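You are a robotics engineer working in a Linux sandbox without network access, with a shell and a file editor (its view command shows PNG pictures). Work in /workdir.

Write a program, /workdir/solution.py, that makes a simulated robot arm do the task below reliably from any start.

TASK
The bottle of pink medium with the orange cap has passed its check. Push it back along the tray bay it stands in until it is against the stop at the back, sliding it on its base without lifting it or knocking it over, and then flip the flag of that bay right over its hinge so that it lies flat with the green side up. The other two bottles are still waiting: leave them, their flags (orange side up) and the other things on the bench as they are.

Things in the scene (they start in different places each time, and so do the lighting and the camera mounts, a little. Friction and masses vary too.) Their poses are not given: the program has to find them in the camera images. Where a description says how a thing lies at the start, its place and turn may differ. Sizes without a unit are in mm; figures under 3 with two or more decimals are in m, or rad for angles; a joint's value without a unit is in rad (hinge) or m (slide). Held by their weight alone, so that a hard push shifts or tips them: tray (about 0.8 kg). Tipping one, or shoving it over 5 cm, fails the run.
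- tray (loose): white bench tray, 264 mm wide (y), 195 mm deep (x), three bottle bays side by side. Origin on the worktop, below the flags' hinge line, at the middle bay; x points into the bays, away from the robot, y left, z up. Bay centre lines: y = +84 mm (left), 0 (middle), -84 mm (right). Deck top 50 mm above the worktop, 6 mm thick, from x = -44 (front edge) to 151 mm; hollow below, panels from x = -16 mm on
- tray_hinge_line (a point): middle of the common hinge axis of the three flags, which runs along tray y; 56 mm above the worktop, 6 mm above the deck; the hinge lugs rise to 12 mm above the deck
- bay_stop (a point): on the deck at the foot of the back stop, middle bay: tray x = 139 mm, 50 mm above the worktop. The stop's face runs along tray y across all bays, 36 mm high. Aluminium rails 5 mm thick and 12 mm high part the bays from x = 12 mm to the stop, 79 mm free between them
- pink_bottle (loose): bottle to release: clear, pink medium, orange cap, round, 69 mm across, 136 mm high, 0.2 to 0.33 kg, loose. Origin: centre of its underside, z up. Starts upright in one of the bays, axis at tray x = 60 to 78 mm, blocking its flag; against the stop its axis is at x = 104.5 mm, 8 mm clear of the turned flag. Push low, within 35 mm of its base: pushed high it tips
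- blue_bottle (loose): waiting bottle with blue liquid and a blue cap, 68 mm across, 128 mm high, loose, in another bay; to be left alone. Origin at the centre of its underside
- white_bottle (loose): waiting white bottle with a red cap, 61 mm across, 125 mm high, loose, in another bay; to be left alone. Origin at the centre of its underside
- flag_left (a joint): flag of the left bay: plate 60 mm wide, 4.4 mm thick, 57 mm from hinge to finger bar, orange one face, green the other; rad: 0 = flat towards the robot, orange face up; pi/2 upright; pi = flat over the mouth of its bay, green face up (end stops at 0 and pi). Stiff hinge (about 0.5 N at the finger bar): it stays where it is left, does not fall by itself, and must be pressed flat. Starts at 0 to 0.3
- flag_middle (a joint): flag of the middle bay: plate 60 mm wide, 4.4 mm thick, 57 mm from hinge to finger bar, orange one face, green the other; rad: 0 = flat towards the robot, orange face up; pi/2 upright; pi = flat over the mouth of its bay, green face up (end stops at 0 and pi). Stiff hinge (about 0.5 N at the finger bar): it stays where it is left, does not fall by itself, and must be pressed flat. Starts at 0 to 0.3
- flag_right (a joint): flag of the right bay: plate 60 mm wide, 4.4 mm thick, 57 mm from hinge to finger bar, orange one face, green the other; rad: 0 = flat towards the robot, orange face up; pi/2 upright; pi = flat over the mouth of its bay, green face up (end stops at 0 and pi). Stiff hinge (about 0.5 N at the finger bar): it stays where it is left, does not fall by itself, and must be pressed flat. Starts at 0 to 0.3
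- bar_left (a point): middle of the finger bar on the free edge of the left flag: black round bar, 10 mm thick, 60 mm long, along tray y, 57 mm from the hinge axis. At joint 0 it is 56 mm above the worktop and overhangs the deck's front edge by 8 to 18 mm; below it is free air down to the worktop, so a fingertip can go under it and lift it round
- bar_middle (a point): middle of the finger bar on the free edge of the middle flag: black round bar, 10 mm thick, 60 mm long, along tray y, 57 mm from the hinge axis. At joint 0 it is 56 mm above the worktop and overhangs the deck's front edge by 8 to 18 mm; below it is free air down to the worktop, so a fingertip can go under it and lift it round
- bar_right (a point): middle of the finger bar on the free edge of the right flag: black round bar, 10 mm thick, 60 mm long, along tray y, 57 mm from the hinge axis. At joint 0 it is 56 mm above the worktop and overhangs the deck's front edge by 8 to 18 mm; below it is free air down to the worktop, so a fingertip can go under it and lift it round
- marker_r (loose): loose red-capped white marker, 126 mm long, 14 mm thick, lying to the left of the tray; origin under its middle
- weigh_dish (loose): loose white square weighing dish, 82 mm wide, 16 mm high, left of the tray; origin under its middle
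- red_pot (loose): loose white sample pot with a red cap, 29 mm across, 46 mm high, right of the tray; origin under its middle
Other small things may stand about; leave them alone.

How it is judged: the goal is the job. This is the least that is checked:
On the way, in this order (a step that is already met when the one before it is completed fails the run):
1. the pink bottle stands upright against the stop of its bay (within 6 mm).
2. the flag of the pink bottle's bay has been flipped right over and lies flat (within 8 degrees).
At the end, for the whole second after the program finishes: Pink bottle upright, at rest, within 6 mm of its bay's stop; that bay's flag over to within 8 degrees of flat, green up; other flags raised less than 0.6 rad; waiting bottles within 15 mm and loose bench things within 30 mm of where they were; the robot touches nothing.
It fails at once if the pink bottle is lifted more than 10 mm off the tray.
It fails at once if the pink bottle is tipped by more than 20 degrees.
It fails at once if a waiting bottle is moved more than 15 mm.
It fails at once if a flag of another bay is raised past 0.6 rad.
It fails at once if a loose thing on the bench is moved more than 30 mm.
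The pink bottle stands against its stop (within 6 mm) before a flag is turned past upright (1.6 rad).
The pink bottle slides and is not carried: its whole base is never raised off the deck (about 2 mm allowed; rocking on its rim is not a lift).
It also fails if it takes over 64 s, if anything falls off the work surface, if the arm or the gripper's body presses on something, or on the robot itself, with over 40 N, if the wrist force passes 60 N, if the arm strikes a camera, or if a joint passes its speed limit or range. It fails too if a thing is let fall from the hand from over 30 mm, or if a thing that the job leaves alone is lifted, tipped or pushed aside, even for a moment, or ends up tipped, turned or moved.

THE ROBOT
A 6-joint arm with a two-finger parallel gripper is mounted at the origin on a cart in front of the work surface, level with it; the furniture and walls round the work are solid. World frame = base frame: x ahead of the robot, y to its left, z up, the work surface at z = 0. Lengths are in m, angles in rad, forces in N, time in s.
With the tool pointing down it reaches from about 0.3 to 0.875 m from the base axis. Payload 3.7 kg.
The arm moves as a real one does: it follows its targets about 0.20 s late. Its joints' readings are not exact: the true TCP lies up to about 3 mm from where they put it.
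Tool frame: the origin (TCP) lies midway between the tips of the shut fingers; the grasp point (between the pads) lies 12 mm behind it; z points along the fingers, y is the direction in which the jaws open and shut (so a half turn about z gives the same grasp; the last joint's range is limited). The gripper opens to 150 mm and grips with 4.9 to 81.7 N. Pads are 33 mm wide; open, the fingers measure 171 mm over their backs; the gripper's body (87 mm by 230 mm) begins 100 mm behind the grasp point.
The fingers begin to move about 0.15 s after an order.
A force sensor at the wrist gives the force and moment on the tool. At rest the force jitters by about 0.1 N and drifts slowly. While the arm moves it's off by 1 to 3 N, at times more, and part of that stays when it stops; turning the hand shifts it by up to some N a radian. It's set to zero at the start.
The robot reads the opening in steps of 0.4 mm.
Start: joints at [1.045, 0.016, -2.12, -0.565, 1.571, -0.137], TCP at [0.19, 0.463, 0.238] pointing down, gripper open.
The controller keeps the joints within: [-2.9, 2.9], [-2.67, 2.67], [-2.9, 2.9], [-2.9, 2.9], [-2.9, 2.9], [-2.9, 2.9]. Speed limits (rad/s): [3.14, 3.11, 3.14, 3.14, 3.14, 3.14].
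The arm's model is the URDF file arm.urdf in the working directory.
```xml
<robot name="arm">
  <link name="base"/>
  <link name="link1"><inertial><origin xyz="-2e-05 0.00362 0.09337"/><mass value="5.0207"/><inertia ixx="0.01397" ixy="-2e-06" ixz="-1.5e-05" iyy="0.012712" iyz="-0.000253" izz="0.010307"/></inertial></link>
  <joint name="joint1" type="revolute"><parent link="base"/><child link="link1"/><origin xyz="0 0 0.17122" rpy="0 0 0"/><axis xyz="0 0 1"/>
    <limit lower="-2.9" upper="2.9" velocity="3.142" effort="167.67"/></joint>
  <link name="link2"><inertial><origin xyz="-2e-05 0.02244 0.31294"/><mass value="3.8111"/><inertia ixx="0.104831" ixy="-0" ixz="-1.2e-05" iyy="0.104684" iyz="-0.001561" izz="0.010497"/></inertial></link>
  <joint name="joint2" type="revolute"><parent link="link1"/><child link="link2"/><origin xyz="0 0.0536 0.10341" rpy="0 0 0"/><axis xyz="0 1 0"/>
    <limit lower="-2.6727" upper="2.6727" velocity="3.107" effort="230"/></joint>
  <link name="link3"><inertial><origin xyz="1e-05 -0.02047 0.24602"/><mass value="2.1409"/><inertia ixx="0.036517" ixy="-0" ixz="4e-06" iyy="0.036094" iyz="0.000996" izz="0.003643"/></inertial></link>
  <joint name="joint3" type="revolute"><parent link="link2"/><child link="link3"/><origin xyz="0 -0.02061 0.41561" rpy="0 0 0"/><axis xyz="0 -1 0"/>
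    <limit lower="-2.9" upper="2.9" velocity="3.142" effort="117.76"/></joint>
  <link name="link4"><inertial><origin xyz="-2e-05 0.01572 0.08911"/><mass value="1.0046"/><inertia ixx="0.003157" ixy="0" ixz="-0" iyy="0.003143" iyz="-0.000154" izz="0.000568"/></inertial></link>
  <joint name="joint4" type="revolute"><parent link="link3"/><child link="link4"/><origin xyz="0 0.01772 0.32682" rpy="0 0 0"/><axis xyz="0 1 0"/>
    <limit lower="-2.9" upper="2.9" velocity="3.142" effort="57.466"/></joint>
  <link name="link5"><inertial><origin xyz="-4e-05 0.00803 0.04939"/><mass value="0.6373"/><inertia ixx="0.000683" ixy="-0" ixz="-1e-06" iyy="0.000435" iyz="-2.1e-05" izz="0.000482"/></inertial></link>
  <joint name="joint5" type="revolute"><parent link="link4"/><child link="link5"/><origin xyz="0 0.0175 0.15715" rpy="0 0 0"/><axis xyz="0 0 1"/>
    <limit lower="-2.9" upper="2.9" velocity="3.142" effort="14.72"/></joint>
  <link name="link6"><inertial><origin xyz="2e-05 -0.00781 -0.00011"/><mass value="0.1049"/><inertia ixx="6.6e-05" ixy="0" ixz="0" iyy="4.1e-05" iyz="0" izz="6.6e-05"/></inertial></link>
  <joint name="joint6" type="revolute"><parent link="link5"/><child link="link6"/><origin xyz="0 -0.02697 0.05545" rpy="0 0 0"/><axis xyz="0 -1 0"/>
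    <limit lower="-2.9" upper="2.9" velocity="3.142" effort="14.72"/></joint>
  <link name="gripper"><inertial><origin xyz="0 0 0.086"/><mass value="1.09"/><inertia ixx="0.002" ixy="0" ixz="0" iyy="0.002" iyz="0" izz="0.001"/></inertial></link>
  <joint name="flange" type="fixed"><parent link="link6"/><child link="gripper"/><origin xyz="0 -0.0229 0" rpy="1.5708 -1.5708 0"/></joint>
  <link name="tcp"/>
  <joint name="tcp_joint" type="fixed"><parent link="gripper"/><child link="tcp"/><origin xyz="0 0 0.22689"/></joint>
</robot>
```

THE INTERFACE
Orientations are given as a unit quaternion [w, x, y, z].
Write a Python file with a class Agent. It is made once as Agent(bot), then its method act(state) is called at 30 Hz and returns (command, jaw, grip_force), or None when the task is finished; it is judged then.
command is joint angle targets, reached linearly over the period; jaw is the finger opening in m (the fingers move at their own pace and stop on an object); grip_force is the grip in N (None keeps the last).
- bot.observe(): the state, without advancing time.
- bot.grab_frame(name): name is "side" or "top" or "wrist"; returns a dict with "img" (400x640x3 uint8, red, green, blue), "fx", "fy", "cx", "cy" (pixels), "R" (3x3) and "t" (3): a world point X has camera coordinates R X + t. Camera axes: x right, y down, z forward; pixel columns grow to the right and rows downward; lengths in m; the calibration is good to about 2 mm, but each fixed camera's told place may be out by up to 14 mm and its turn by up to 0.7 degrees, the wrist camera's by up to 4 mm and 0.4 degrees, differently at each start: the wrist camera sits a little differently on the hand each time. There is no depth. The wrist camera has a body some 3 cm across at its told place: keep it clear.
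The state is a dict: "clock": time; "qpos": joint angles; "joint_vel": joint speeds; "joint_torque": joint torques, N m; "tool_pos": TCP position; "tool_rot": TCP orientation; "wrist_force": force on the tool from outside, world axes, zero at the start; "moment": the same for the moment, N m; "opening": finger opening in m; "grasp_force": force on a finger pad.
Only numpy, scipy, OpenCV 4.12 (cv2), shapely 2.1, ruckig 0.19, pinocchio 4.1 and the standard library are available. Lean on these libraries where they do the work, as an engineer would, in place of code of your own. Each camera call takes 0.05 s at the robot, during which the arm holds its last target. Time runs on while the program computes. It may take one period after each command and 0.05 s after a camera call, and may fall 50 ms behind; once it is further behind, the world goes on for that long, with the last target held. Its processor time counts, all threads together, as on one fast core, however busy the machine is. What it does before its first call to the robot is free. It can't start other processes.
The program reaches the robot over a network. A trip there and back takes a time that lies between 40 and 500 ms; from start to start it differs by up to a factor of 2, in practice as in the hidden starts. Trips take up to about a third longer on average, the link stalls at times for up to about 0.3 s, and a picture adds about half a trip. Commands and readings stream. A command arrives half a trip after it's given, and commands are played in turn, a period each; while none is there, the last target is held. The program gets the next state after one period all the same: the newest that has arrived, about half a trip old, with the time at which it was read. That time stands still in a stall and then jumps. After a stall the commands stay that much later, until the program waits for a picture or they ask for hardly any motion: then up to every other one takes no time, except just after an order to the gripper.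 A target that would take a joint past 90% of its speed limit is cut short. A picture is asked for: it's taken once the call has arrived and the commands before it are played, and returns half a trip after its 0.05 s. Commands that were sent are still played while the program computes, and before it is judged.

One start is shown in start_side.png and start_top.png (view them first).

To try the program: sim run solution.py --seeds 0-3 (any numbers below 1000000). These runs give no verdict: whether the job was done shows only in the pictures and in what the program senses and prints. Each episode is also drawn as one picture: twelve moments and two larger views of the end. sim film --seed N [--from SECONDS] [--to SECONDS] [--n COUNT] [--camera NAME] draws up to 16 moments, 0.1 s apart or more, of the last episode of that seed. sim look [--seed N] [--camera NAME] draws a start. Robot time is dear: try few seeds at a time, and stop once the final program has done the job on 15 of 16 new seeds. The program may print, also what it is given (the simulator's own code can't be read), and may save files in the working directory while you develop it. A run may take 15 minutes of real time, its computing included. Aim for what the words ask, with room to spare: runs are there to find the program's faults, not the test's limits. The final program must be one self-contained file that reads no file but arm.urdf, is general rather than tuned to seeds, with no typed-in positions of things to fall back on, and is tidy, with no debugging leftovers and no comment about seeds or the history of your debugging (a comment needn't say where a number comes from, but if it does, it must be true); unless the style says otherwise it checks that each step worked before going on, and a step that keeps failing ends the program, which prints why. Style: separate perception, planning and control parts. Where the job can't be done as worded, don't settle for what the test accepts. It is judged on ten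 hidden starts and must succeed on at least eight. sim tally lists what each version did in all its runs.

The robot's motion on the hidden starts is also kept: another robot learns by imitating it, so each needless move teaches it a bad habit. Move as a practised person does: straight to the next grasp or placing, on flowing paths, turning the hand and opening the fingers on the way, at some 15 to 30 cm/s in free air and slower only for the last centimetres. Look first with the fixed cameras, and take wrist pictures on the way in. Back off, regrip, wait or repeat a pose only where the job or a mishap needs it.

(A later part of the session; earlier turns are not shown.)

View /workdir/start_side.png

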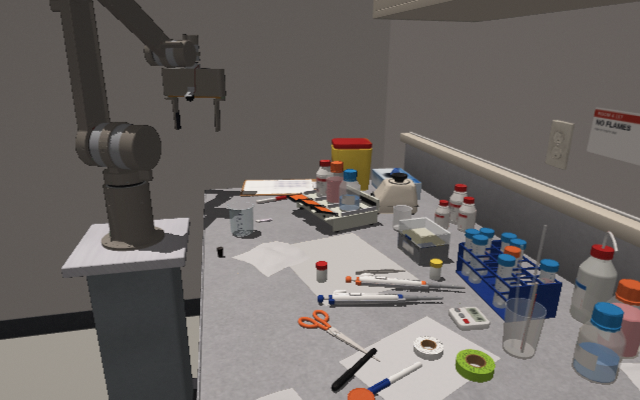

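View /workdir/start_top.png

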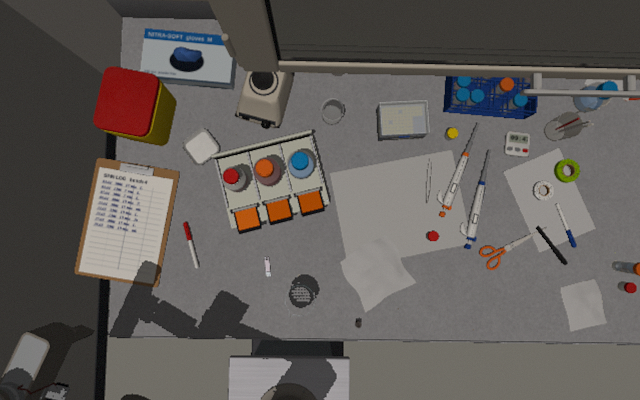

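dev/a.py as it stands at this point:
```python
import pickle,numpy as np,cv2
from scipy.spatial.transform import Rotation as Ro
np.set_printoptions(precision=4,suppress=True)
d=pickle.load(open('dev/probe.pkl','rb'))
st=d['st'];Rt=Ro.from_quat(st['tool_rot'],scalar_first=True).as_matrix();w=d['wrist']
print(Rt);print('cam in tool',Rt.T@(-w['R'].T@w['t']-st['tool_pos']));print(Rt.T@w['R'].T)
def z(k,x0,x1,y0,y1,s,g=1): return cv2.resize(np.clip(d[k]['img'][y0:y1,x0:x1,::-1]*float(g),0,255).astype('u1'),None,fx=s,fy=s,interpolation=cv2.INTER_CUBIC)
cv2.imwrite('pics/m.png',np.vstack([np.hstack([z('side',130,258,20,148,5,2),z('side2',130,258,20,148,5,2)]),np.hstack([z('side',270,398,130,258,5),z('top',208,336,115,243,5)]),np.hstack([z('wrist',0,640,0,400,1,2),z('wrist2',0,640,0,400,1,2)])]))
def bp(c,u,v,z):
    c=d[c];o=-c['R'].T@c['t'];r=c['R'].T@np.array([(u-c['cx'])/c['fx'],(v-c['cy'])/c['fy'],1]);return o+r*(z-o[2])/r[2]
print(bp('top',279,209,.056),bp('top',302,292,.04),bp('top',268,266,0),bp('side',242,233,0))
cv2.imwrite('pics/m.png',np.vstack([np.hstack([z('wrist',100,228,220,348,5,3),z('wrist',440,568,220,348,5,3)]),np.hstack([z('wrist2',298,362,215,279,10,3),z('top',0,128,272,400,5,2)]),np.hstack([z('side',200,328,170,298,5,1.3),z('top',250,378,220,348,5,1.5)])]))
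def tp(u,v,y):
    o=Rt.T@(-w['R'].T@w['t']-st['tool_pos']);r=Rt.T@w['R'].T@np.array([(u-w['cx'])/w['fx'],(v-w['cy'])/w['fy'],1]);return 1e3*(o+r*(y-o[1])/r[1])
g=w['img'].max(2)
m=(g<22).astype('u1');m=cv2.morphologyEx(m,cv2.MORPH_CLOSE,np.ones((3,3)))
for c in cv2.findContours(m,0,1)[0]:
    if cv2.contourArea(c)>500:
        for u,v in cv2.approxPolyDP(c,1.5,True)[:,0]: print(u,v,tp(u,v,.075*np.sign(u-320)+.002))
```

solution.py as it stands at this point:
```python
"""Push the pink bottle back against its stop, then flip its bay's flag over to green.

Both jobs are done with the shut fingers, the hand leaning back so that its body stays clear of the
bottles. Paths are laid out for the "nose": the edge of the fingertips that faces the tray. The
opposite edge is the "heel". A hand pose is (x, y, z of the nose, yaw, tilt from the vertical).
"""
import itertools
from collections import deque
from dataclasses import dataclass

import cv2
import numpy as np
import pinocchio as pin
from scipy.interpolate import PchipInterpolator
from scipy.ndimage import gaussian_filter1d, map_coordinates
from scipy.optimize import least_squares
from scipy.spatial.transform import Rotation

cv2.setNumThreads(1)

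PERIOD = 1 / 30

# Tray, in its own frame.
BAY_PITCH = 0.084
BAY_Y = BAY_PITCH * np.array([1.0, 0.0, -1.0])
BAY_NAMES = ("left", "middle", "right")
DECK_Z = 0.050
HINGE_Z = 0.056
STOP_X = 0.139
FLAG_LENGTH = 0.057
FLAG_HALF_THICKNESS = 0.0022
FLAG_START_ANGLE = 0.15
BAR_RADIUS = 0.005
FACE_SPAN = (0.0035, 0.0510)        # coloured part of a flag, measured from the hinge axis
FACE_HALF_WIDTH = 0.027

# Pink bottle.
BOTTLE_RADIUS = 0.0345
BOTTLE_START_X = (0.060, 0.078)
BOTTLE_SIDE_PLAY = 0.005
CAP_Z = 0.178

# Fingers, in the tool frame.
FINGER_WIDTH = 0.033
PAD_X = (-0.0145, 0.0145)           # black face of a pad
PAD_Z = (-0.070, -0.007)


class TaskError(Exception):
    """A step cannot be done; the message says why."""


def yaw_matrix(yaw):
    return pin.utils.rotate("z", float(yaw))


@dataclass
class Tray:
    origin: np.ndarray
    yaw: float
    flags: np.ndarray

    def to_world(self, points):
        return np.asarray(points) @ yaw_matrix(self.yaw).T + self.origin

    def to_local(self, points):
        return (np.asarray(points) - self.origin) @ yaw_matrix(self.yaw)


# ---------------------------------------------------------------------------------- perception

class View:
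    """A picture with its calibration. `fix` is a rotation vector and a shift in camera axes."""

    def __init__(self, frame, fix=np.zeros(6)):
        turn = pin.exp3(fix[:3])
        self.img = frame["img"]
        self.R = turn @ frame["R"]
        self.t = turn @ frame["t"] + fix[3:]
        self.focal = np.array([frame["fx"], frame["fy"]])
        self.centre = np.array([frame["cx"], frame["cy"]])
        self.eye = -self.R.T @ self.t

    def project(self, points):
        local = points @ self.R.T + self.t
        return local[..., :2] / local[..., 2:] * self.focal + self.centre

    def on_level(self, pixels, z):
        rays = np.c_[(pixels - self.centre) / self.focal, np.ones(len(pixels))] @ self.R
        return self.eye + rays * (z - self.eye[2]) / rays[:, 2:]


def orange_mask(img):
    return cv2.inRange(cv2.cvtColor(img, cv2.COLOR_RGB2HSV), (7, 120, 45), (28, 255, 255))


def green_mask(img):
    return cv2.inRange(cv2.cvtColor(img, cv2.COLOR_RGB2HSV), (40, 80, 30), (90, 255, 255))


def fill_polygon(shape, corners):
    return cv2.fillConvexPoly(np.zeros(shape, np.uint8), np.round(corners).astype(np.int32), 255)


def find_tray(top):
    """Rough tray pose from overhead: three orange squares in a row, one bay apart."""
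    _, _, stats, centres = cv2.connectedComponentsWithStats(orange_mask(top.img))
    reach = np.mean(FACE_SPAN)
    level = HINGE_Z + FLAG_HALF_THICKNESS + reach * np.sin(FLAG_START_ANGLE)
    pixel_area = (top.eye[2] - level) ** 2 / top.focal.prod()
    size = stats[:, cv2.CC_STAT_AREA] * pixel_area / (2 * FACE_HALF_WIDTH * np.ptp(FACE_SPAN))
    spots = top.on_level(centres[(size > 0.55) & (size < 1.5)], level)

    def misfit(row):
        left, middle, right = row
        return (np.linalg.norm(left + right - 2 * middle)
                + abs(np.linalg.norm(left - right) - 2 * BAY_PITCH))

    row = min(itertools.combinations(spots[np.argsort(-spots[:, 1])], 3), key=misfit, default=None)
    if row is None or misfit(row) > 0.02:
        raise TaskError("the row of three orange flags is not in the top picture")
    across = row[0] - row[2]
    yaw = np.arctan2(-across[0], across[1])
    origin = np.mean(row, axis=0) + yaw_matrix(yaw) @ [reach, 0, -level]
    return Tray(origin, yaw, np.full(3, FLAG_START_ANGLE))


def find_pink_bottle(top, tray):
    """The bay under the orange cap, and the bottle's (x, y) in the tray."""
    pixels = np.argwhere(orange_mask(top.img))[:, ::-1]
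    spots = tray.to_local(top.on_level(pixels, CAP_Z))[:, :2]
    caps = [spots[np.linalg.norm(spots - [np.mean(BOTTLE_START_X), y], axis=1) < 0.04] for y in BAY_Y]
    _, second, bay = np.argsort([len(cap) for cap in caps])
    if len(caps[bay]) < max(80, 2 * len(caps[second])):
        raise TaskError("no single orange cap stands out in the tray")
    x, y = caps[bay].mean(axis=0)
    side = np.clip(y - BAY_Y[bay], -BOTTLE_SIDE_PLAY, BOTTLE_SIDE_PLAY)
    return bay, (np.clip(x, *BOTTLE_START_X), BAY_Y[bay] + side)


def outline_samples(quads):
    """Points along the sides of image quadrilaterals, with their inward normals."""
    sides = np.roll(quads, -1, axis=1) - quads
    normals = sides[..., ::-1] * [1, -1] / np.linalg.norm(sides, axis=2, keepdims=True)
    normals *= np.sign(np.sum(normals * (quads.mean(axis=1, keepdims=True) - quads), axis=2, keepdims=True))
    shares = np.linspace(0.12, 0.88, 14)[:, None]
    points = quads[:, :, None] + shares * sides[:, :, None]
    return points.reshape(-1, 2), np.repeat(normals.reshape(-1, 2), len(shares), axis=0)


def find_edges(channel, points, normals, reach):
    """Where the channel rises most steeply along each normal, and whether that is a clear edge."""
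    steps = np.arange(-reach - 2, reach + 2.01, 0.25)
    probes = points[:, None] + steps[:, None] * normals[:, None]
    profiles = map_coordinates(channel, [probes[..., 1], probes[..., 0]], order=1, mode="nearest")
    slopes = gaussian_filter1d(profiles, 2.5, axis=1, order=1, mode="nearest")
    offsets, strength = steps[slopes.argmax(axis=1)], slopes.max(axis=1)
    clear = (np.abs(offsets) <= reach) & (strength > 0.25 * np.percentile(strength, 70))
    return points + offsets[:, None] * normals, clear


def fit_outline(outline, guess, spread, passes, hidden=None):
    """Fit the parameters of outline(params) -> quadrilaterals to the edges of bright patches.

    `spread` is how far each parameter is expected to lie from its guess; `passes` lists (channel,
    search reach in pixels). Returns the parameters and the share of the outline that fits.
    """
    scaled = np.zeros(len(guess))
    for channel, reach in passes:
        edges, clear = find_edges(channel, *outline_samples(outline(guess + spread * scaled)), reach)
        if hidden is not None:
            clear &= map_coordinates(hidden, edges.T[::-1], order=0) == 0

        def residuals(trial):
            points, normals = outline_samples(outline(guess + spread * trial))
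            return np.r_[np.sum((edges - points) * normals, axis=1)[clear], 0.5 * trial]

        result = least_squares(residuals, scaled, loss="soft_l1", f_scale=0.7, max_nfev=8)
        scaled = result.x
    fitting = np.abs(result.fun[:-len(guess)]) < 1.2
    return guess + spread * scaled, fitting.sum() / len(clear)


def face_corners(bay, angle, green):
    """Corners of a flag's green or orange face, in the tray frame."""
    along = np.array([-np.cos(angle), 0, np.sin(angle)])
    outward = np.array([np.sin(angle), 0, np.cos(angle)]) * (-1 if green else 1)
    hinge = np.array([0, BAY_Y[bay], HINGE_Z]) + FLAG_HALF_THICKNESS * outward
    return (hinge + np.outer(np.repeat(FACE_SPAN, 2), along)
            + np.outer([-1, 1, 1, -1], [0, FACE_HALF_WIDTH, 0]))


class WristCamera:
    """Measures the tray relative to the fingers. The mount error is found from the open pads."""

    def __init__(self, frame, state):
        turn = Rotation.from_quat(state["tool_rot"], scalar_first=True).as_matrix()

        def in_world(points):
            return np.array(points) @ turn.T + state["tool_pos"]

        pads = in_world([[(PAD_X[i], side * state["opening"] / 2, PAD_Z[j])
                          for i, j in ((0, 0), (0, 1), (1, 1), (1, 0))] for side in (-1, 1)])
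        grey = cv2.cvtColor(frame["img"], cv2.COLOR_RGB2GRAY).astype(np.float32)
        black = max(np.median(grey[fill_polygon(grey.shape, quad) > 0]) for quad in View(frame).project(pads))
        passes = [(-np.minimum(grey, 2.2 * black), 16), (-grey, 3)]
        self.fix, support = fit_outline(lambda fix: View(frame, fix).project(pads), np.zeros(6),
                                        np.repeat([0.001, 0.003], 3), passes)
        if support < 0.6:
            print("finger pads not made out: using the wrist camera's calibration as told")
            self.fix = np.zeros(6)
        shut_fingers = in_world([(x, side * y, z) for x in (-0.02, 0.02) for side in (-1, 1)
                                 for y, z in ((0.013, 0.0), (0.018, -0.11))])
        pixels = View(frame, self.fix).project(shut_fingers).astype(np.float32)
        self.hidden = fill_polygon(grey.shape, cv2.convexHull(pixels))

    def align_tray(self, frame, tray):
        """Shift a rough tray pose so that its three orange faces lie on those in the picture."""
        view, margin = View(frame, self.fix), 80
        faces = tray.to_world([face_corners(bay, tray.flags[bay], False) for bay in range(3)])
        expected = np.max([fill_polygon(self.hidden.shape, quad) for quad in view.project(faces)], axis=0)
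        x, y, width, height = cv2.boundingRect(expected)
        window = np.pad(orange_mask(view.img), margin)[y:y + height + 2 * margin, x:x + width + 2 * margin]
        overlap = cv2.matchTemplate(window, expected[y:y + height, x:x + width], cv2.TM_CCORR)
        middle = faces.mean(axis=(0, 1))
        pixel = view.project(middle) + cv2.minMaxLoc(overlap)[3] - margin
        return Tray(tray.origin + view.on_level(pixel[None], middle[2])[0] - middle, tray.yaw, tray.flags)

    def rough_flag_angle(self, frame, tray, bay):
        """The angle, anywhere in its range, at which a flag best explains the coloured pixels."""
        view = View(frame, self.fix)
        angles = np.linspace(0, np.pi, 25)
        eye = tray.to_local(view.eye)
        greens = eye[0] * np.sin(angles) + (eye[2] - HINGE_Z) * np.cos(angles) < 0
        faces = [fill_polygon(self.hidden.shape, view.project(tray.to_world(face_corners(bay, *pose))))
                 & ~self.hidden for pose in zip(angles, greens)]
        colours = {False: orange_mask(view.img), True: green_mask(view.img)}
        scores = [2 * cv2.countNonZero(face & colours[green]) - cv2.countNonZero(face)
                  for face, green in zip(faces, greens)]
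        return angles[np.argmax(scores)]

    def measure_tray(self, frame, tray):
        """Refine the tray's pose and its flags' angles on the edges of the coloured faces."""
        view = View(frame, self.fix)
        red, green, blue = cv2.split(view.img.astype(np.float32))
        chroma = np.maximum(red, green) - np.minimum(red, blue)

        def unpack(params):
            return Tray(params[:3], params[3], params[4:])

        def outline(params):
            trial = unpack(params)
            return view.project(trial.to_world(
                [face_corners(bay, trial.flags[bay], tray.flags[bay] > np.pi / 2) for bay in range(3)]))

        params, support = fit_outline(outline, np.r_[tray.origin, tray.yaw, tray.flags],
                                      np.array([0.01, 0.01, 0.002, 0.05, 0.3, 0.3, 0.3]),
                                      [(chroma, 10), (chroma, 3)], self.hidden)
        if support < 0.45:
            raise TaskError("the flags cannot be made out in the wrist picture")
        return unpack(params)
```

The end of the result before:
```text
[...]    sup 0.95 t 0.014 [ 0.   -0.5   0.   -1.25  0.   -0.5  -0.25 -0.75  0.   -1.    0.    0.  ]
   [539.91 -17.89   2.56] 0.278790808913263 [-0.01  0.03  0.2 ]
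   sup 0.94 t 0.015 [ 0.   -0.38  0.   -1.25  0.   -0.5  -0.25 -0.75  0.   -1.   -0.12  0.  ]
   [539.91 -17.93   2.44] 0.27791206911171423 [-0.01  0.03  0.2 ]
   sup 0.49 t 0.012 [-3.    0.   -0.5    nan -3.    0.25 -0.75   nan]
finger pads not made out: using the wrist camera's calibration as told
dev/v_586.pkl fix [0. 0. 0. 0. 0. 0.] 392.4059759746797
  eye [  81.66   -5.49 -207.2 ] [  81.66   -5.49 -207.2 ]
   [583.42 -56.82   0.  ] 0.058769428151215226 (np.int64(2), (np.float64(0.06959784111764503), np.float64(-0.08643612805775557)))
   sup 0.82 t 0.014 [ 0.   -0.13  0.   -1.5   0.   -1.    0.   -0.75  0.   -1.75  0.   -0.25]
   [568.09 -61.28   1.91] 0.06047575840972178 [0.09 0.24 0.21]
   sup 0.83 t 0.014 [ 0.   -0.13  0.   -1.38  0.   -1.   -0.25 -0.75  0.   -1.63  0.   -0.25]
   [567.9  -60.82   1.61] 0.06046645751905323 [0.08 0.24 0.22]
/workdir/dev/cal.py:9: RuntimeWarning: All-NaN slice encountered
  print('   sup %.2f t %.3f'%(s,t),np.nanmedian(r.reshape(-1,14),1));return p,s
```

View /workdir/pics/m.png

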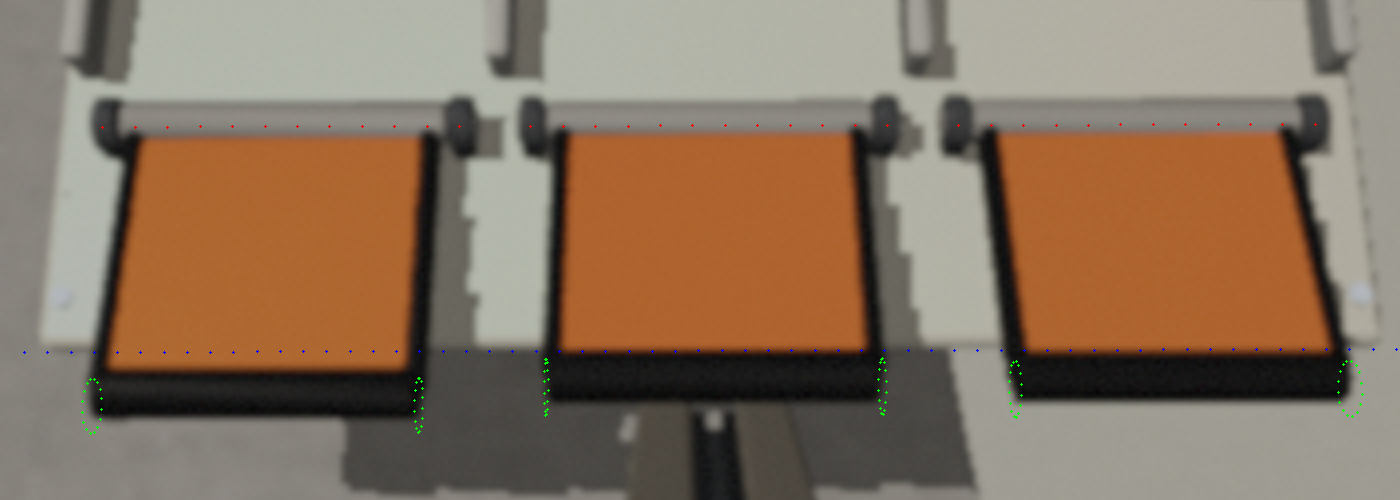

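```bash
cd /workdir; cat > dev/bundle.py <<'E'
import sys,glob,pickle,time;sys.path.insert(0,'.')
import solution as S
from solution import *
np.set_printoptions(precision=2,suppress=True,linewidth=200)
D=[pickle.load(open(f,'rb')) for f in ['dev/probe.pkl']+sorted(glob.glob('dev/v_*'))]
for f in sorted(glob.glob('dev/r_*.pkl')):
    r=pickle.load(open(f,'rb'));F=r['frames'];W=[f for n,f in F if n=='wrist']
    D.append(dict(st=r['log'][0][0],top=F[0][1],wrist=W[0],w2=W[1]))
def dist(v,uv,k):
    n=(uv-v.centre)/v.focal;return n*(1+k*(n**2).sum(-1,keepdims=True))*v.focal+v.centre
def bundle(models,chans,p0,sp,ns,reaches,hid=None):
    p=p0.copy()
    for it,reach in enumerate(reaches):
        E=[find_edges(c[min(it,len(c)-1)],*m(p),reach) for m,c in zip(models,chans)]
        if hid is not None:E=[(e,c&(map_coordinates(hid,e.T[::-1],order=0)==0)) for e,c in E]
        def res(p):
            o=[]
            for m,(e,c) in zip(models,E):
                a,n=m(p);o.append(((e-a)*n).sum(1)[c])
            return np.r_[np.concatenate(o),(p-p0)/sp]
        r=least_squares(res,p,loss='cauchy',f_scale=1,x_scale=sp);p=r.x
    print('rms',r.fun.std(),np.median(abs(r.fun)),len(r.fun),'shape',p[:ns]*1e3);return p
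M=[];C=[]
for i,d in enumerate(D):
    st=d['st'];Rt=Rotation.from_quat(st['tool_rot'],scalar_first=True).as_matrix()
    def m(p,i=i,d=d,Rt=Rt,st=st):
        P=np.array([[(x,s*(.075+dy),z) for x,z,dy in((p[0],p[2],0),(p[0],p[3],0),(p[1],p[3],0),(p[1],p[2],0))] for s in(-1,1)])@Rt.T+st['tool_pos']
        v=View(d['wrist'],p[5+6*i:11+6*i]);return outline_samples(dist(v,v.project(P),p[4]))
    g=cv2.cvtColor(d['wrist']['img'],cv2.COLOR_RGB2GRAY).astype('f4');b=np.median(g[280:300,150:170]);M.append(m);C.append([-np.minimum(g,2.2*b)]*2+[-g])
p=bundle(M,C,np.r_[PAD_X,PAD_Z,0,np.zeros(6*len(D))],np.r_[[.02]*4,.1,([.004]*3+[.0023]*3)*len(D)],5,[16,8,3]);print(p[5:].reshape(-1,6)*1e3);fix=p[5:].reshape(-1,6)
for K in(.1,1e-5):
  M=[];C=[];p0=[*FACE_SPAN,FACE_HALF_WIDTH,0]
  for i,d in enumerate(D[1:]):
    w=WristCamera(d['wrist'],d['st']);w.fix=fix[i+1];t=w.measure_tray(d['w2'],w.align_tray(d['w2'],find_tray(View(d['top']))));p0+=[*t.origin,t.yaw,*t.flags];v=View(d['w2'],w.fix)
    def m(p,i=i,v=v):
        S.FACE_SPAN=p[:2];S.FACE_HALF_WIDTH=p[2];q=p[4+7*i:11+7*i];t=Tray(q[:3],q[3],q[4:])
        return outline_samples(dist(v,v.project(t.to_world([face_corners(b,t.flags[b],0) for b in range(3)])),p[3]))
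    def m2(p,i=i,v=v):
        q=p[4+7*i:11+7*i];t=Tray(q[:3],q[3],q[4:]);e=t.to_local(v.eye);P=[]
        for b in range(3):
            c=np.array([-.057*np.cos(t.flags[b]),BAY_Y[b],.056+.057*np.sin(t.flags[b])]);r=e-c;n=np.array([-r[2],0,r[0]]);c+=.005*n/np.linalg.norm(n)
            P+=[c+[0,y,0] for y in np.linspace(-.025,.025,14)]
        return dist(v,v.project(t.to_world(P)),p[3]),np.tile([0,-1.],(42,1))
    im=v.img.astype('f4');M+=[m,m2];C+=[[im[...,0]-im[...,2]],[-im[...,2]]]
  p=bundle(M,C,np.array(p0),np.r_[[.01]*3,K,[.01,.01,.01,.1,.3,.3,.3]*(len(D)-1)],4,[6,3],w.hidden);print(p[4:].reshape(-1,7)*1e3)
E
python dev/bundle.py
```

```text
rms 0.2963737748149876 0.16152281639358582 300 shape [-15.82  16.03 -71.57  -4.3   -3.52]
[[-0.2  -1.58 -3.18  1.41  0.13 -0.58]
 [ 0.02 -0.8  -1.5  -2.33 -0.43 -0.28]
 [ 0.06  3.05  5.18  0.5   0.29  0.99]]
finger pads not made out: using the wrist camera's calibration as told
finger pads not made out: using the wrist camera's calibration as told
rms 0.1864245131445597 0.03564498048313901 428 shape [ 4.77 53.68 27.73  2.59]
[[542.65 -19.65  -1.07 278.14  56.5   76.36 223.44]
 [570.16 -59.06  -0.74  65.35 138.62 267.71 259.98]]
finger pads not made out: using the wrist camera's calibration as told
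finger pads not made out: using the wrist camera's calibration as told
rms 0.1873856204157154 0.016470308295385584 427 shape [ 4.74 53.67 27.74  0.  ]
[[542.57 -19.67  -0.95 278.22  59.48  78.7  225.41]
 [570.17 -59.07  -0.69  65.22 137.87 267.4  259.96]]
```

```bash
cd /workdir; sed -i 's/^FACE_SPAN = (0.0035, 0.0510)/FACE_SPAN = (0.0047, 0.0537)/; s/^FACE_HALF_WIDTH = .*/FACE_HALF_WIDTH = 0.0277/; s/^PAD_X = (-0.0145, 0.0145)/PAD_X = (-0.016, 0.016)  /; s/^PAD_Z = .*/PAD_Z = (-0.0716, -0.0043)/; s/np.repeat(\[0.001, 0.003\], 3)/np.repeat([0.004, 0.0025], 3)/' solution.py
cat >> solution.py <<'E'


# ------------------------------------------------------------------------------------ planning

TRAVEL_SPEED = 0.28
NEAR_SPEED = 0.18
FLIP_SPEED = 0.11
PUSH_SPEED = 0.05
FEEL_SPEED = 0.004
ACCELERATION = 0.7
JOINT_SPEED = 1.6
JOINT_RANGE = np.array([2.89, 2.66, 2.89, 2.55, 2.89, 2.89])    # joint 4: short of the forearm
FOLD_COMFORT = np.array([2.80, 2.40])                           # of elbow and wrist, when choosing a tilt

PUSH_Z = DECK_Z + 0.028
PUSH_END_X = STOP_X - 2 * BOTTLE_RADIUS
PRESS_X = 0.027                     # where the heel presses the turned flag flat
PRESS_Z = HINGE_Z + FLAG_HALF_THICKNESS
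FEEL_BEFORE, FEEL_BEYOND = 0.003, 0.007     # stretch about an expected contact that is felt along
FRONT_TILT = np.radians(18)         # in front of the tray, where the arm is cramped
BAY_TILT = np.radians(28)           # in the bay, where the hand's body must clear the caps
LOOK_X, LOOK_Z = -0.025, 0.125      # from here the wrist camera sees all three flags


class Arm:
    """Kinematics in terms of hand poses."""

    def __init__(self):
        self.model = pin.buildModelFromUrdf("arm.urdf")
        self.data = self.model.createData()
        self.tcp = self.model.getFrameId("tcp")

    def pose(self, joints):
        pin.framesForwardKinematics(self.model, self.data, joints)
        tool = self.data.oMf[self.tcp]
        front = tool.rotation[:, 0]
        return np.r_[tool.translation + front * FINGER_WIDTH / 2,
                     np.arctan2(front[1], front[0]), np.arcsin(front[2])]

    def solve(self, pose, joints):
        """Joint angles for a hand pose, near the given ones; None if it is out of reach."""
        turn = yaw_matrix(pose[3]) @ pin.utils.rotate("y", -float(pose[4])) @ np.diag([1.0, -1.0, -1.0])
        goal = pin.SE3(turn, pose[:3] - turn[:, 0] * FINGER_WIDTH / 2)
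        for _ in range(30):
            pin.framesForwardKinematics(self.model, self.data, joints)
            error = pin.log6(self.data.oMf[self.tcp].actInv(goal)).vector
            if np.linalg.norm(error) < 1e-6:
                return joints if np.all(np.abs(joints) < JOINT_RANGE) else None
            step = np.linalg.solve(pin.computeFrameJacobian(self.model, self.data, joints, self.tcp), error)
            joints = joints + step * min(1.0, 0.3 / np.abs(step).max())
        return None

    def trajectory(self, joints, waypoints):
        """One joint target a period along a smooth curve through (pose, speed on the way to it)."""
        poses = np.array([self.pose(joints)] + [pose for pose, _ in waypoints])
        gaps = np.linalg.norm(np.diff(poses, axis=0) * [1, 1, 1, 0.03, 0.03], axis=1)
        knots = np.r_[0, np.cumsum(np.maximum(gaps, 1e-5))]
        curve = PchipInterpolator(knots, poses)
        fine = 10
        along = np.interp(np.arange(fine * len(gaps) + 1) / fine, np.arange(len(knots)), knots)
        steps = np.diff(along)

        limit = np.repeat([speed for _, speed in waypoints], fine)
        turning = np.abs(np.diff(self.solve_all(curve(along), joints), axis=0)).max(axis=1)
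        limit = np.minimum(limit, JOINT_SPEED * steps / (turning + 1e-9))
        bend = np.linalg.norm(curve(along[:-1] + steps / 2, 2)[:, :3], axis=1)
        limit = np.minimum(limit, np.sqrt(ACCELERATION / (bend + 1e-9)))
        squared = np.r_[0, np.minimum(limit[:-1], limit[1:]), 0] ** 2
        speeds = np.sqrt(np.min(squared + 2 * ACCELERATION * np.abs(along - along[:, None]), axis=1))
        times = np.r_[0, np.cumsum(2 * steps / (speeds[:-1] + speeds[1:]))]
        ticks = np.linspace(0, times[-1], int(np.ceil(times[-1] / PERIOD)) + 1)[1:]
        return self.solve_all(curve(CubicHermiteSpline(times, along, speeds)(ticks)), joints)

    def solve_all(self, poses, joints):
        path = []
        for pose in poses:
            joints = self.solve(pose, joints)
            if joints is None:
                raise TaskError("the path leaves the arm's reach")
            path.append(joints)
        return path


def nose_from_heel(x, z, tilt):
    return x + FINGER_WIDTH * np.cos(tilt), z + FINGER_WIDTH * np.sin(tilt)


def about_hinge(angle, radius):
    return np.array([-radius * np.cos(angle), HINGE_Z + radius * np.sin(angle)])


class BayPlanner:
    """Waypoints in the upright plane at tray `y`."""

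    def __init__(self, arm, joints, tray, y):
        self.arm, self.joints, self.tray, self.y = arm, joints, tray, y

    def pose(self, x, z, tilt):
        """The nose at (x, z), the hand tilted as asked, or less if the arm would fold too tightly."""
        pose = np.r_[self.tray.to_world([x, self.y, z]), self.tray.yaw, tilt]
        while pose[4] > np.radians(6):
            joints = self.arm.solve(pose, self.joints)
            if joints is not None and np.all(np.abs(joints[2:4]) < FOLD_COMFORT):
                return pose
            pose[4] -= np.radians(1)
        raise TaskError("the tray is out of the arm's reach")

    def look(self, speed):
        return [(self.pose(LOOK_X, LOOK_Z, FRONT_TILT), speed)]

    def push(self, bottle_x):
        """Down over the hinge to the bottle, and along the bay until it is almost at the stop."""
        meet = min(bottle_x - BOTTLE_RADIUS - 0.007, PUSH_END_X - 0.02)
        return [(self.pose(meet, PUSH_Z, FRONT_TILT), NEAR_SPEED),
                (self.pose(PUSH_END_X - FEEL_BEFORE, PUSH_Z, np.radians(24)), PUSH_SPEED),
                (self.pose(PUSH_END_X + FEEL_BEYOND, PUSH_Z, np.radians(24)), FEEL_SPEED)]

    def hook(self, angle):
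        """Back over the lying flag, down in front of its bar and under it.

        The bar is met by the sloping front of the fingers while they rise almost along its own
        circle: moving into it more squarely would wedge it rather than lift it.
        """
        bar_x, bar_z = about_hinge(angle, FLAG_LENGTH)
        slope = max(angle, 0.1)
        join = about_hinge(slope - 0.08, flip_radius(slope))
        tilt = self.pose(*(join - [0.004, 0.03]), FRONT_TILT)[4]
        under = join - 0.0085 / np.sin(slope + tilt) * np.array([np.sin(slope), np.cos(slope)])
        over_z = max(bar_z + BAR_RADIUS + FINGER_WIDTH * np.sin(FRONT_TILT) + 0.008, PUSH_Z + 0.004)
        return [(self.pose(0.0, over_z, FRONT_TILT), NEAR_SPEED),
                (self.pose(bar_x + 0.006, over_z - 0.004, tilt), NEAR_SPEED),
                (self.pose(bar_x - 0.014, bar_z + 0.002, tilt), NEAR_SPEED),
                (self.pose(*under, tilt), FLIP_SPEED),
                (self.pose(*join, tilt), 0.06)]

    def reach_behind(self, angle):
        """Down behind a flag that is already raised."""
        x, z = about_hinge(min(angle, 2.4) - 0.4, flip_radius(angle))
        return [(self.pose(x, max(LOOK_Z, z + 0.03), FRONT_TILT), NEAR_SPEED),
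                (self.pose(x, z, FRONT_TILT), FLIP_SPEED)]

    def flip(self, angle):
        """Carry the flag round with the nose until the heel takes over, which presses it flat."""
        waypoints = self.hook(angle) if angle < 0.9 else self.reach_behind(angle)
        first_tilt = waypoints[-1][0][4]
        for turn in np.arange(2.45, min(angle + 0.15, 2.3), -0.25)[::-1]:
            tilt = np.interp(turn, [0.3, 2.45], [first_tilt, BAY_TILT])
            waypoints.append((self.pose(*about_hinge(turn, flip_radius(turn)), tilt), FLIP_SPEED))
        for height, speed in ((FEEL_BEFORE, PUSH_SPEED), (-FEEL_BEYOND, FEEL_SPEED)):
            waypoints.append((self.pose(*nose_from_heel(PRESS_X, PRESS_Z + height, BAY_TILT), BAY_TILT), speed))
        return waypoints

    def withdraw(self):
        return [(self.pose(0.035, 0.110, BAY_TILT), NEAR_SPEED), (self.pose(-0.005, 0.145, BAY_TILT), NEAR_SPEED)]


def flip_radius(angle):
    """The nose's distance from the hinge: under the bar at first, then on the plate inside it."""
    return np.interp(angle, [0.0, 0.7, 1.6], [FLAG_LENGTH, FLAG_LENGTH - 0.003, FLAG_LENGTH - 0.009])


# ------------------------------------------------------------------------------------- control

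CONTACT_FORCE = 4.0
BLOCKED_FORCE = 20.0
FLIP_TRIES = 3


class Agent:
    def __init__(self, bot):
        self.bot = bot
        self.arm = Arm()
        self.state = None
        self.target = None
        self.script = self.do_task()

    def act(self, state):
        self.state = state
        try:
            self.target = next(self.script)
        except StopIteration:
            return None
        except TaskError as error:
            print(f"giving up: {error}")
            return None
        return self.target, 0.0, 20.0

    def do_task(self):
        self.target = np.array(self.state["qpos"])
        top = View(self.bot.grab_frame("top"))
        tray = find_tray(top)
        bay, (bottle_x, bottle_y) = find_pink_bottle(top, tray)
        camera = WristCamera(self.bot.grab_frame("wrist"), self.state)
        yield from self.move(self.planner(tray, bottle_y).look(TRAVEL_SPEED))

        frame = self.bot.grab_frame("wrist")
        tray = camera.measure_tray(frame, camera.align_tray(frame, tray))
        print(tray, bay, bottle_x, bottle_y)
        touched = yield from self.move_to_contact(self.planner(tray, bottle_y).push(bottle_x))
        print(touched)
        touched = yield from self.move_to_contact(self.planner(tray, BAY_Y[bay]).flip(tray.flags[bay]))
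        print(touched)
        yield from self.move(self.planner(tray, BAY_Y[bay]).withdraw())
        frame = self.bot.grab_frame("wrist")
        tray.flags[bay] = camera.rough_flag_angle(frame, tray, bay)
        print(tray.flags, camera.measure_tray(frame, tray))

    def planner(self, tray, y):
        return BayPlanner(self.arm, self.target, tray, y)

    def move(self, waypoints):
        yield from self.arm.trajectory(self.target, waypoints)

    def move_to_contact(self, waypoints):
        start, end = waypoints[-2][0][:3], waypoints[-1][0][:3]
        direction = (end - start) / np.linalg.norm(end - start)
        history = deque(maxlen=8)
        feeling = False
        for target in self.arm.trajectory(self.target, waypoints):
            nose = self.arm.pose(self.state["qpos"])[:3]
            resistance = -self.state["wrist_force"] @ direction
            feeling = feeling or np.linalg.norm(nose - start) < 0.002
            if not feeling:
                history.append(resistance)
            elif resistance > np.median(history) + CONTACT_FORCE:
                return True
            yield target
        return False
E
sed -i 's/import PchipInterpolator/import CubicHermiteSpline, PchipInterpolator/' solution.py
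cat > dev/tail.py <<'E'


import pickle
_Base = Agent
class _Bot:
    def __init__(s,b): s.b=b; s.frames=[]
    def observe(s): return s.b.observe()
    def grab_frame(s,n):
        f=s.b.grab_frame(n); s.frames.append((n,f)); return f
class Agent(_Base):
    def __init__(s,bot):
        super().__init__(_Bot(bot)); s._log=[]
    def act(s,st):
        r=super().act(st); s._log.append((st,s.target))
        if r is None:
            k=int(s.bot.frames[0][1]['img'].sum())%100000; print('log',k)
            pickle.dump(dict(log=s._log,frames=s.bot.frames),open(f'dev/r_{k}.pkl','wb'))
        return r
E
cat > dev/plan.py <<'E'
import sys,time;sys.path.insert(0,'.')
from solution import *
np.set_printoptions(precision=2,suppress=True,linewidth=200)
arm=Arm();q0=np.array([1.045,0.016,-2.12,-0.565,1.571,-0.137]);ims=[]
for x,y,yaw,bay,a in itertools.product((.52,.61),(-.14,.1),(-.35,.35),(0,2),(0,.3)):
    T=Tray(np.array([x,y,0]),yaw,np.zeros(3));q=q0;o=[];Q=[];tc=0
    try:
        for f in(lambda p:p.look(.28),lambda p:p.push(.06),lambda p:p.flip(a),lambda p:p.withdraw()):
            t=time.time();tr=arm.trajectory(q,f(BayPlanner(arm,q,T,BAY_Y[bay])));tc=max(tc,time.time()-t);q=tr[-1];Q+=tr;o.append(len(tr))
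    except TaskError as e: print(x,y,yaw,bay,a,e,o);continue
    Q=np.array(Q);P=np.array([arm.pose(q) for q in Q]);L=T.to_local(P[:,:3])
    print(x,y,yaw,bay,a,np.array(o)/30,'cpu %.3f'%tc,abs(Q).max(0)[2:],'v %.2f'%(abs(np.diff(Q,axis=0)).max()*30),'tilt %.0f z %.3f'%(np.degrees(P[o[0]:,4].min()),L[:,2].min()))
    if x==.52 and y==.1 and yaw>0:
        im=np.full((600,800,3),255,'u1');px=lambda x,z:(int(450+x*4000),int(590-z*4000))
        for p,l in list(zip(P,L))[o[0]:]:
            cv2.line(im,px(l[0],l[2]),px(l[0]-.033*np.cos(p[4]),l[2]-.033*np.sin(p[4])),(220,220,220))
        for l in L[o[0]-10:]:cv2.circle(im,px(l[0],l[2]),2,(0,0,255),-1)
        cv2.rectangle(im,px(-.044,.05),px(.1,.044),0);cv2.circle(im,px(*about_hinge(a,.057)),20,0);cv2.circle(im,px(.057,.056),20,0);cv2.circle(im,px(0,.056),228,(255,200,0));cv2.circle(im,px(0,.056),20,0);ims.append(im)
cv2.imwrite('pics/m.png',np.vstack([np.hstack(ims[:2]),np.hstack(ims[-2:])]))
E
python dev/plan.py
```

View /workdir/pics/m.png

```text
0.52 -0.14 -0.35 0 0 [2.73 4.37 6.2  0.83] cpu 0.014 [2.71 2.34 1.58 0.16] v 1.07 tilt 18 z 0.036
0.52 -0.14 -0.35 0 0.3 [2.73 4.37 5.93 0.83] cpu 0.013 [2.71 2.26 1.58 0.16] v 0.98 tilt 18 z 0.054
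0.52 -0.14 -0.35 2 0 [3.23 4.37 6.23 0.83] cpu 0.014 [2.84 2.33 1.7  0.37] v 1.21 tilt 16 z 0.034
0.52 -0.14 -0.35 2 0.3 [3.23 4.37 5.97 0.83] cpu 0.013 [2.84 2.3  1.7  0.37] v 1.14 tilt 17 z 0.054
0.52 -0.14 0.35 0 0 [2.7  4.37 6.23 0.83] cpu 0.015 [2.8  2.29 1.93 0.83] v 1.55 tilt 12 z 0.033
0.52 -0.14 0.35 0 0.3 [2.7  4.37 5.97 0.83] cpu 0.014 [2.8  2.29 1.93 0.84] v 1.16 tilt 14 z 0.053
0.52 -0.14 0.35 2 0 [3.4  4.37 6.2  0.83] cpu 0.014 [2.7  1.78 2.   1.1 ] v 0.84 tilt 18 z 0.036
0.52 -0.14 0.35 2 0.3 [3.4  4.37 5.93 0.83] cpu 0.013 [2.7  1.78 2.   1.09] v 0.84 tilt 18 z 0.054
0.52 0.1 -0.35 0 0 [2.07 4.37 6.2  0.83] cpu 0.014 [2.52 1.99 1.57 0.73] v 0.73 tilt 18 z 0.036
0.52 0.1 -0.35 0 0.3 [2.07 4.37 5.93 0.83] cpu 0.013 [2.51 1.99 1.57 0.72] v 0.73 tilt 18 z 0.054
0.52 0.1 -0.35 2 0 [2.33 4.37 6.3  0.83] cpu 0.015 [2.8  2.4  1.57 0.34] v 1.61 tilt 10 z 0.031
0.52 0.1 -0.35 2 0.3 [2.33 4.37 6.   0.83] cpu 0.013 [2.8  2.4  1.57 0.34] v 1.58 tilt 11 z 0.052
0.52 0.1 0.35 0 0 [1.97 4.37 6.27 0.83] cpu 0.014 [2.79 2.37 1.66 0.18] v 1.29 tilt 14 z 0.032
0.52 0.1 0.35 0 0.3 [1.97 4.37 5.97 0.83] cpu 0.013 [2.8  2.37 1.66 0.18] v 1.20 tilt 15 z 0.053
0.52 0.1 0.35 2 0 [2.5  4.37 6.2  0.83] cpu 0.014 [2.72 2.25 1.84 0.6 ] v 1.00 tilt 18 z 0.036
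0.52 0.1 0.35 2 0.3 [2.5  4.37 5.93 0.83] cpu 0.012 [2.71 2.17 1.84 0.6 ] v 0.91 tilt 18 z 0.054
0.61 -0.14 -0.35 0 0 [2.97 4.37 6.2  0.83] cpu 0.013 [2.56 1.96 1.59 0.19] v 0.69 tilt 18 z 0.036
0.61 -0.14 -0.35 0 0.3 [2.97 4.37 5.93 0.83] cpu 0.012 [2.56 1.95 1.59 0.19] v 0.63 tilt 18 z 0.054
0.61 -0.14 -0.35 2 0 [3.4  4.37 6.2  0.83] cpu 0.013 [2.7  2.06 1.65 0.32] v 0.79 tilt 18 z 0.036
0.61 -0.14 -0.35 2 0.3 [3.4  4.37 5.93 0.83] cpu 0.013 [2.7  2.02 1.65 0.32] v 0.74 tilt 18 z 0.054
0.61 -0.14 0.35 0 0 [2.87 4.37 6.2  0.83] cpu 0.014 [2.63 1.99 1.9  0.76] v 0.73 tilt 18 z 0.036
0.61 -0.14 0.35 0 0.3 [2.87 4.37 5.93 0.83] cpu 0.013 [2.63 1.99 1.9  0.76] v 0.73 tilt 18 z 0.054
0.61 -0.14 0.35 2 0 [3.57 4.37 6.2  0.83] cpu 0.014 [2.6  1.61 1.97 0.98] v 0.76 tilt 18 z 0.036
0.61 -0.14 0.35 2 0.3 [3.57 4.37 5.93 0.83] cpu 0.013 [2.6  1.61 1.97 0.97] v 0.76 tilt 18 z 0.054
0.61 0.1 -0.35 0 0 [2.3  4.37 6.2  0.83] cpu 0.014 [2.37 1.76 1.57 0.66] v 0.60 tilt 18 z 0.036
0.61 0.1 -0.35 0 0.3 [2.3  4.37 5.93 0.83] cpu 0.013 [2.37 1.76 1.57 0.66] v 0.60 tilt 18 z 0.054
0.61 0.1 -0.35 2 0 [2.53 4.37 6.2  0.83] cpu 0.014 [2.6  2.13 1.57 0.36] v 0.81 tilt 18 z 0.036
0.61 0.1 -0.35 2 0.3 [2.53 4.37 5.93 0.83] cpu 0.013 [2.6  2.1  1.57 0.36] v 0.74 tilt 18 z 0.054
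0.61 0.1 0.35 0 0 [2.17 4.37 6.2  0.83] cpu 0.014 [2.56 2.1  1.67 0.23] v 0.83 tilt 18 z 0.036
0.61 0.1 0.35 0 0.3 [2.17 4.37 5.93 0.83] cpu 0.012 [2.55 2.06 1.67 0.23] v 0.76 tilt 18 z 0.054
0.61 0.1 0.35 2 0 [2.73 4.37 6.2  0.83] cpu 0.014 [2.51 1.9  1.82 0.55] v 0.65 tilt 18 z 0.036
0.61 0.1 0.35 2 0.3 [2.73 4.37 5.93 0.83] cpu 0.012 [2.51 1.89 1.82 0.55] v 0.65 tilt 18 z 0.054
```

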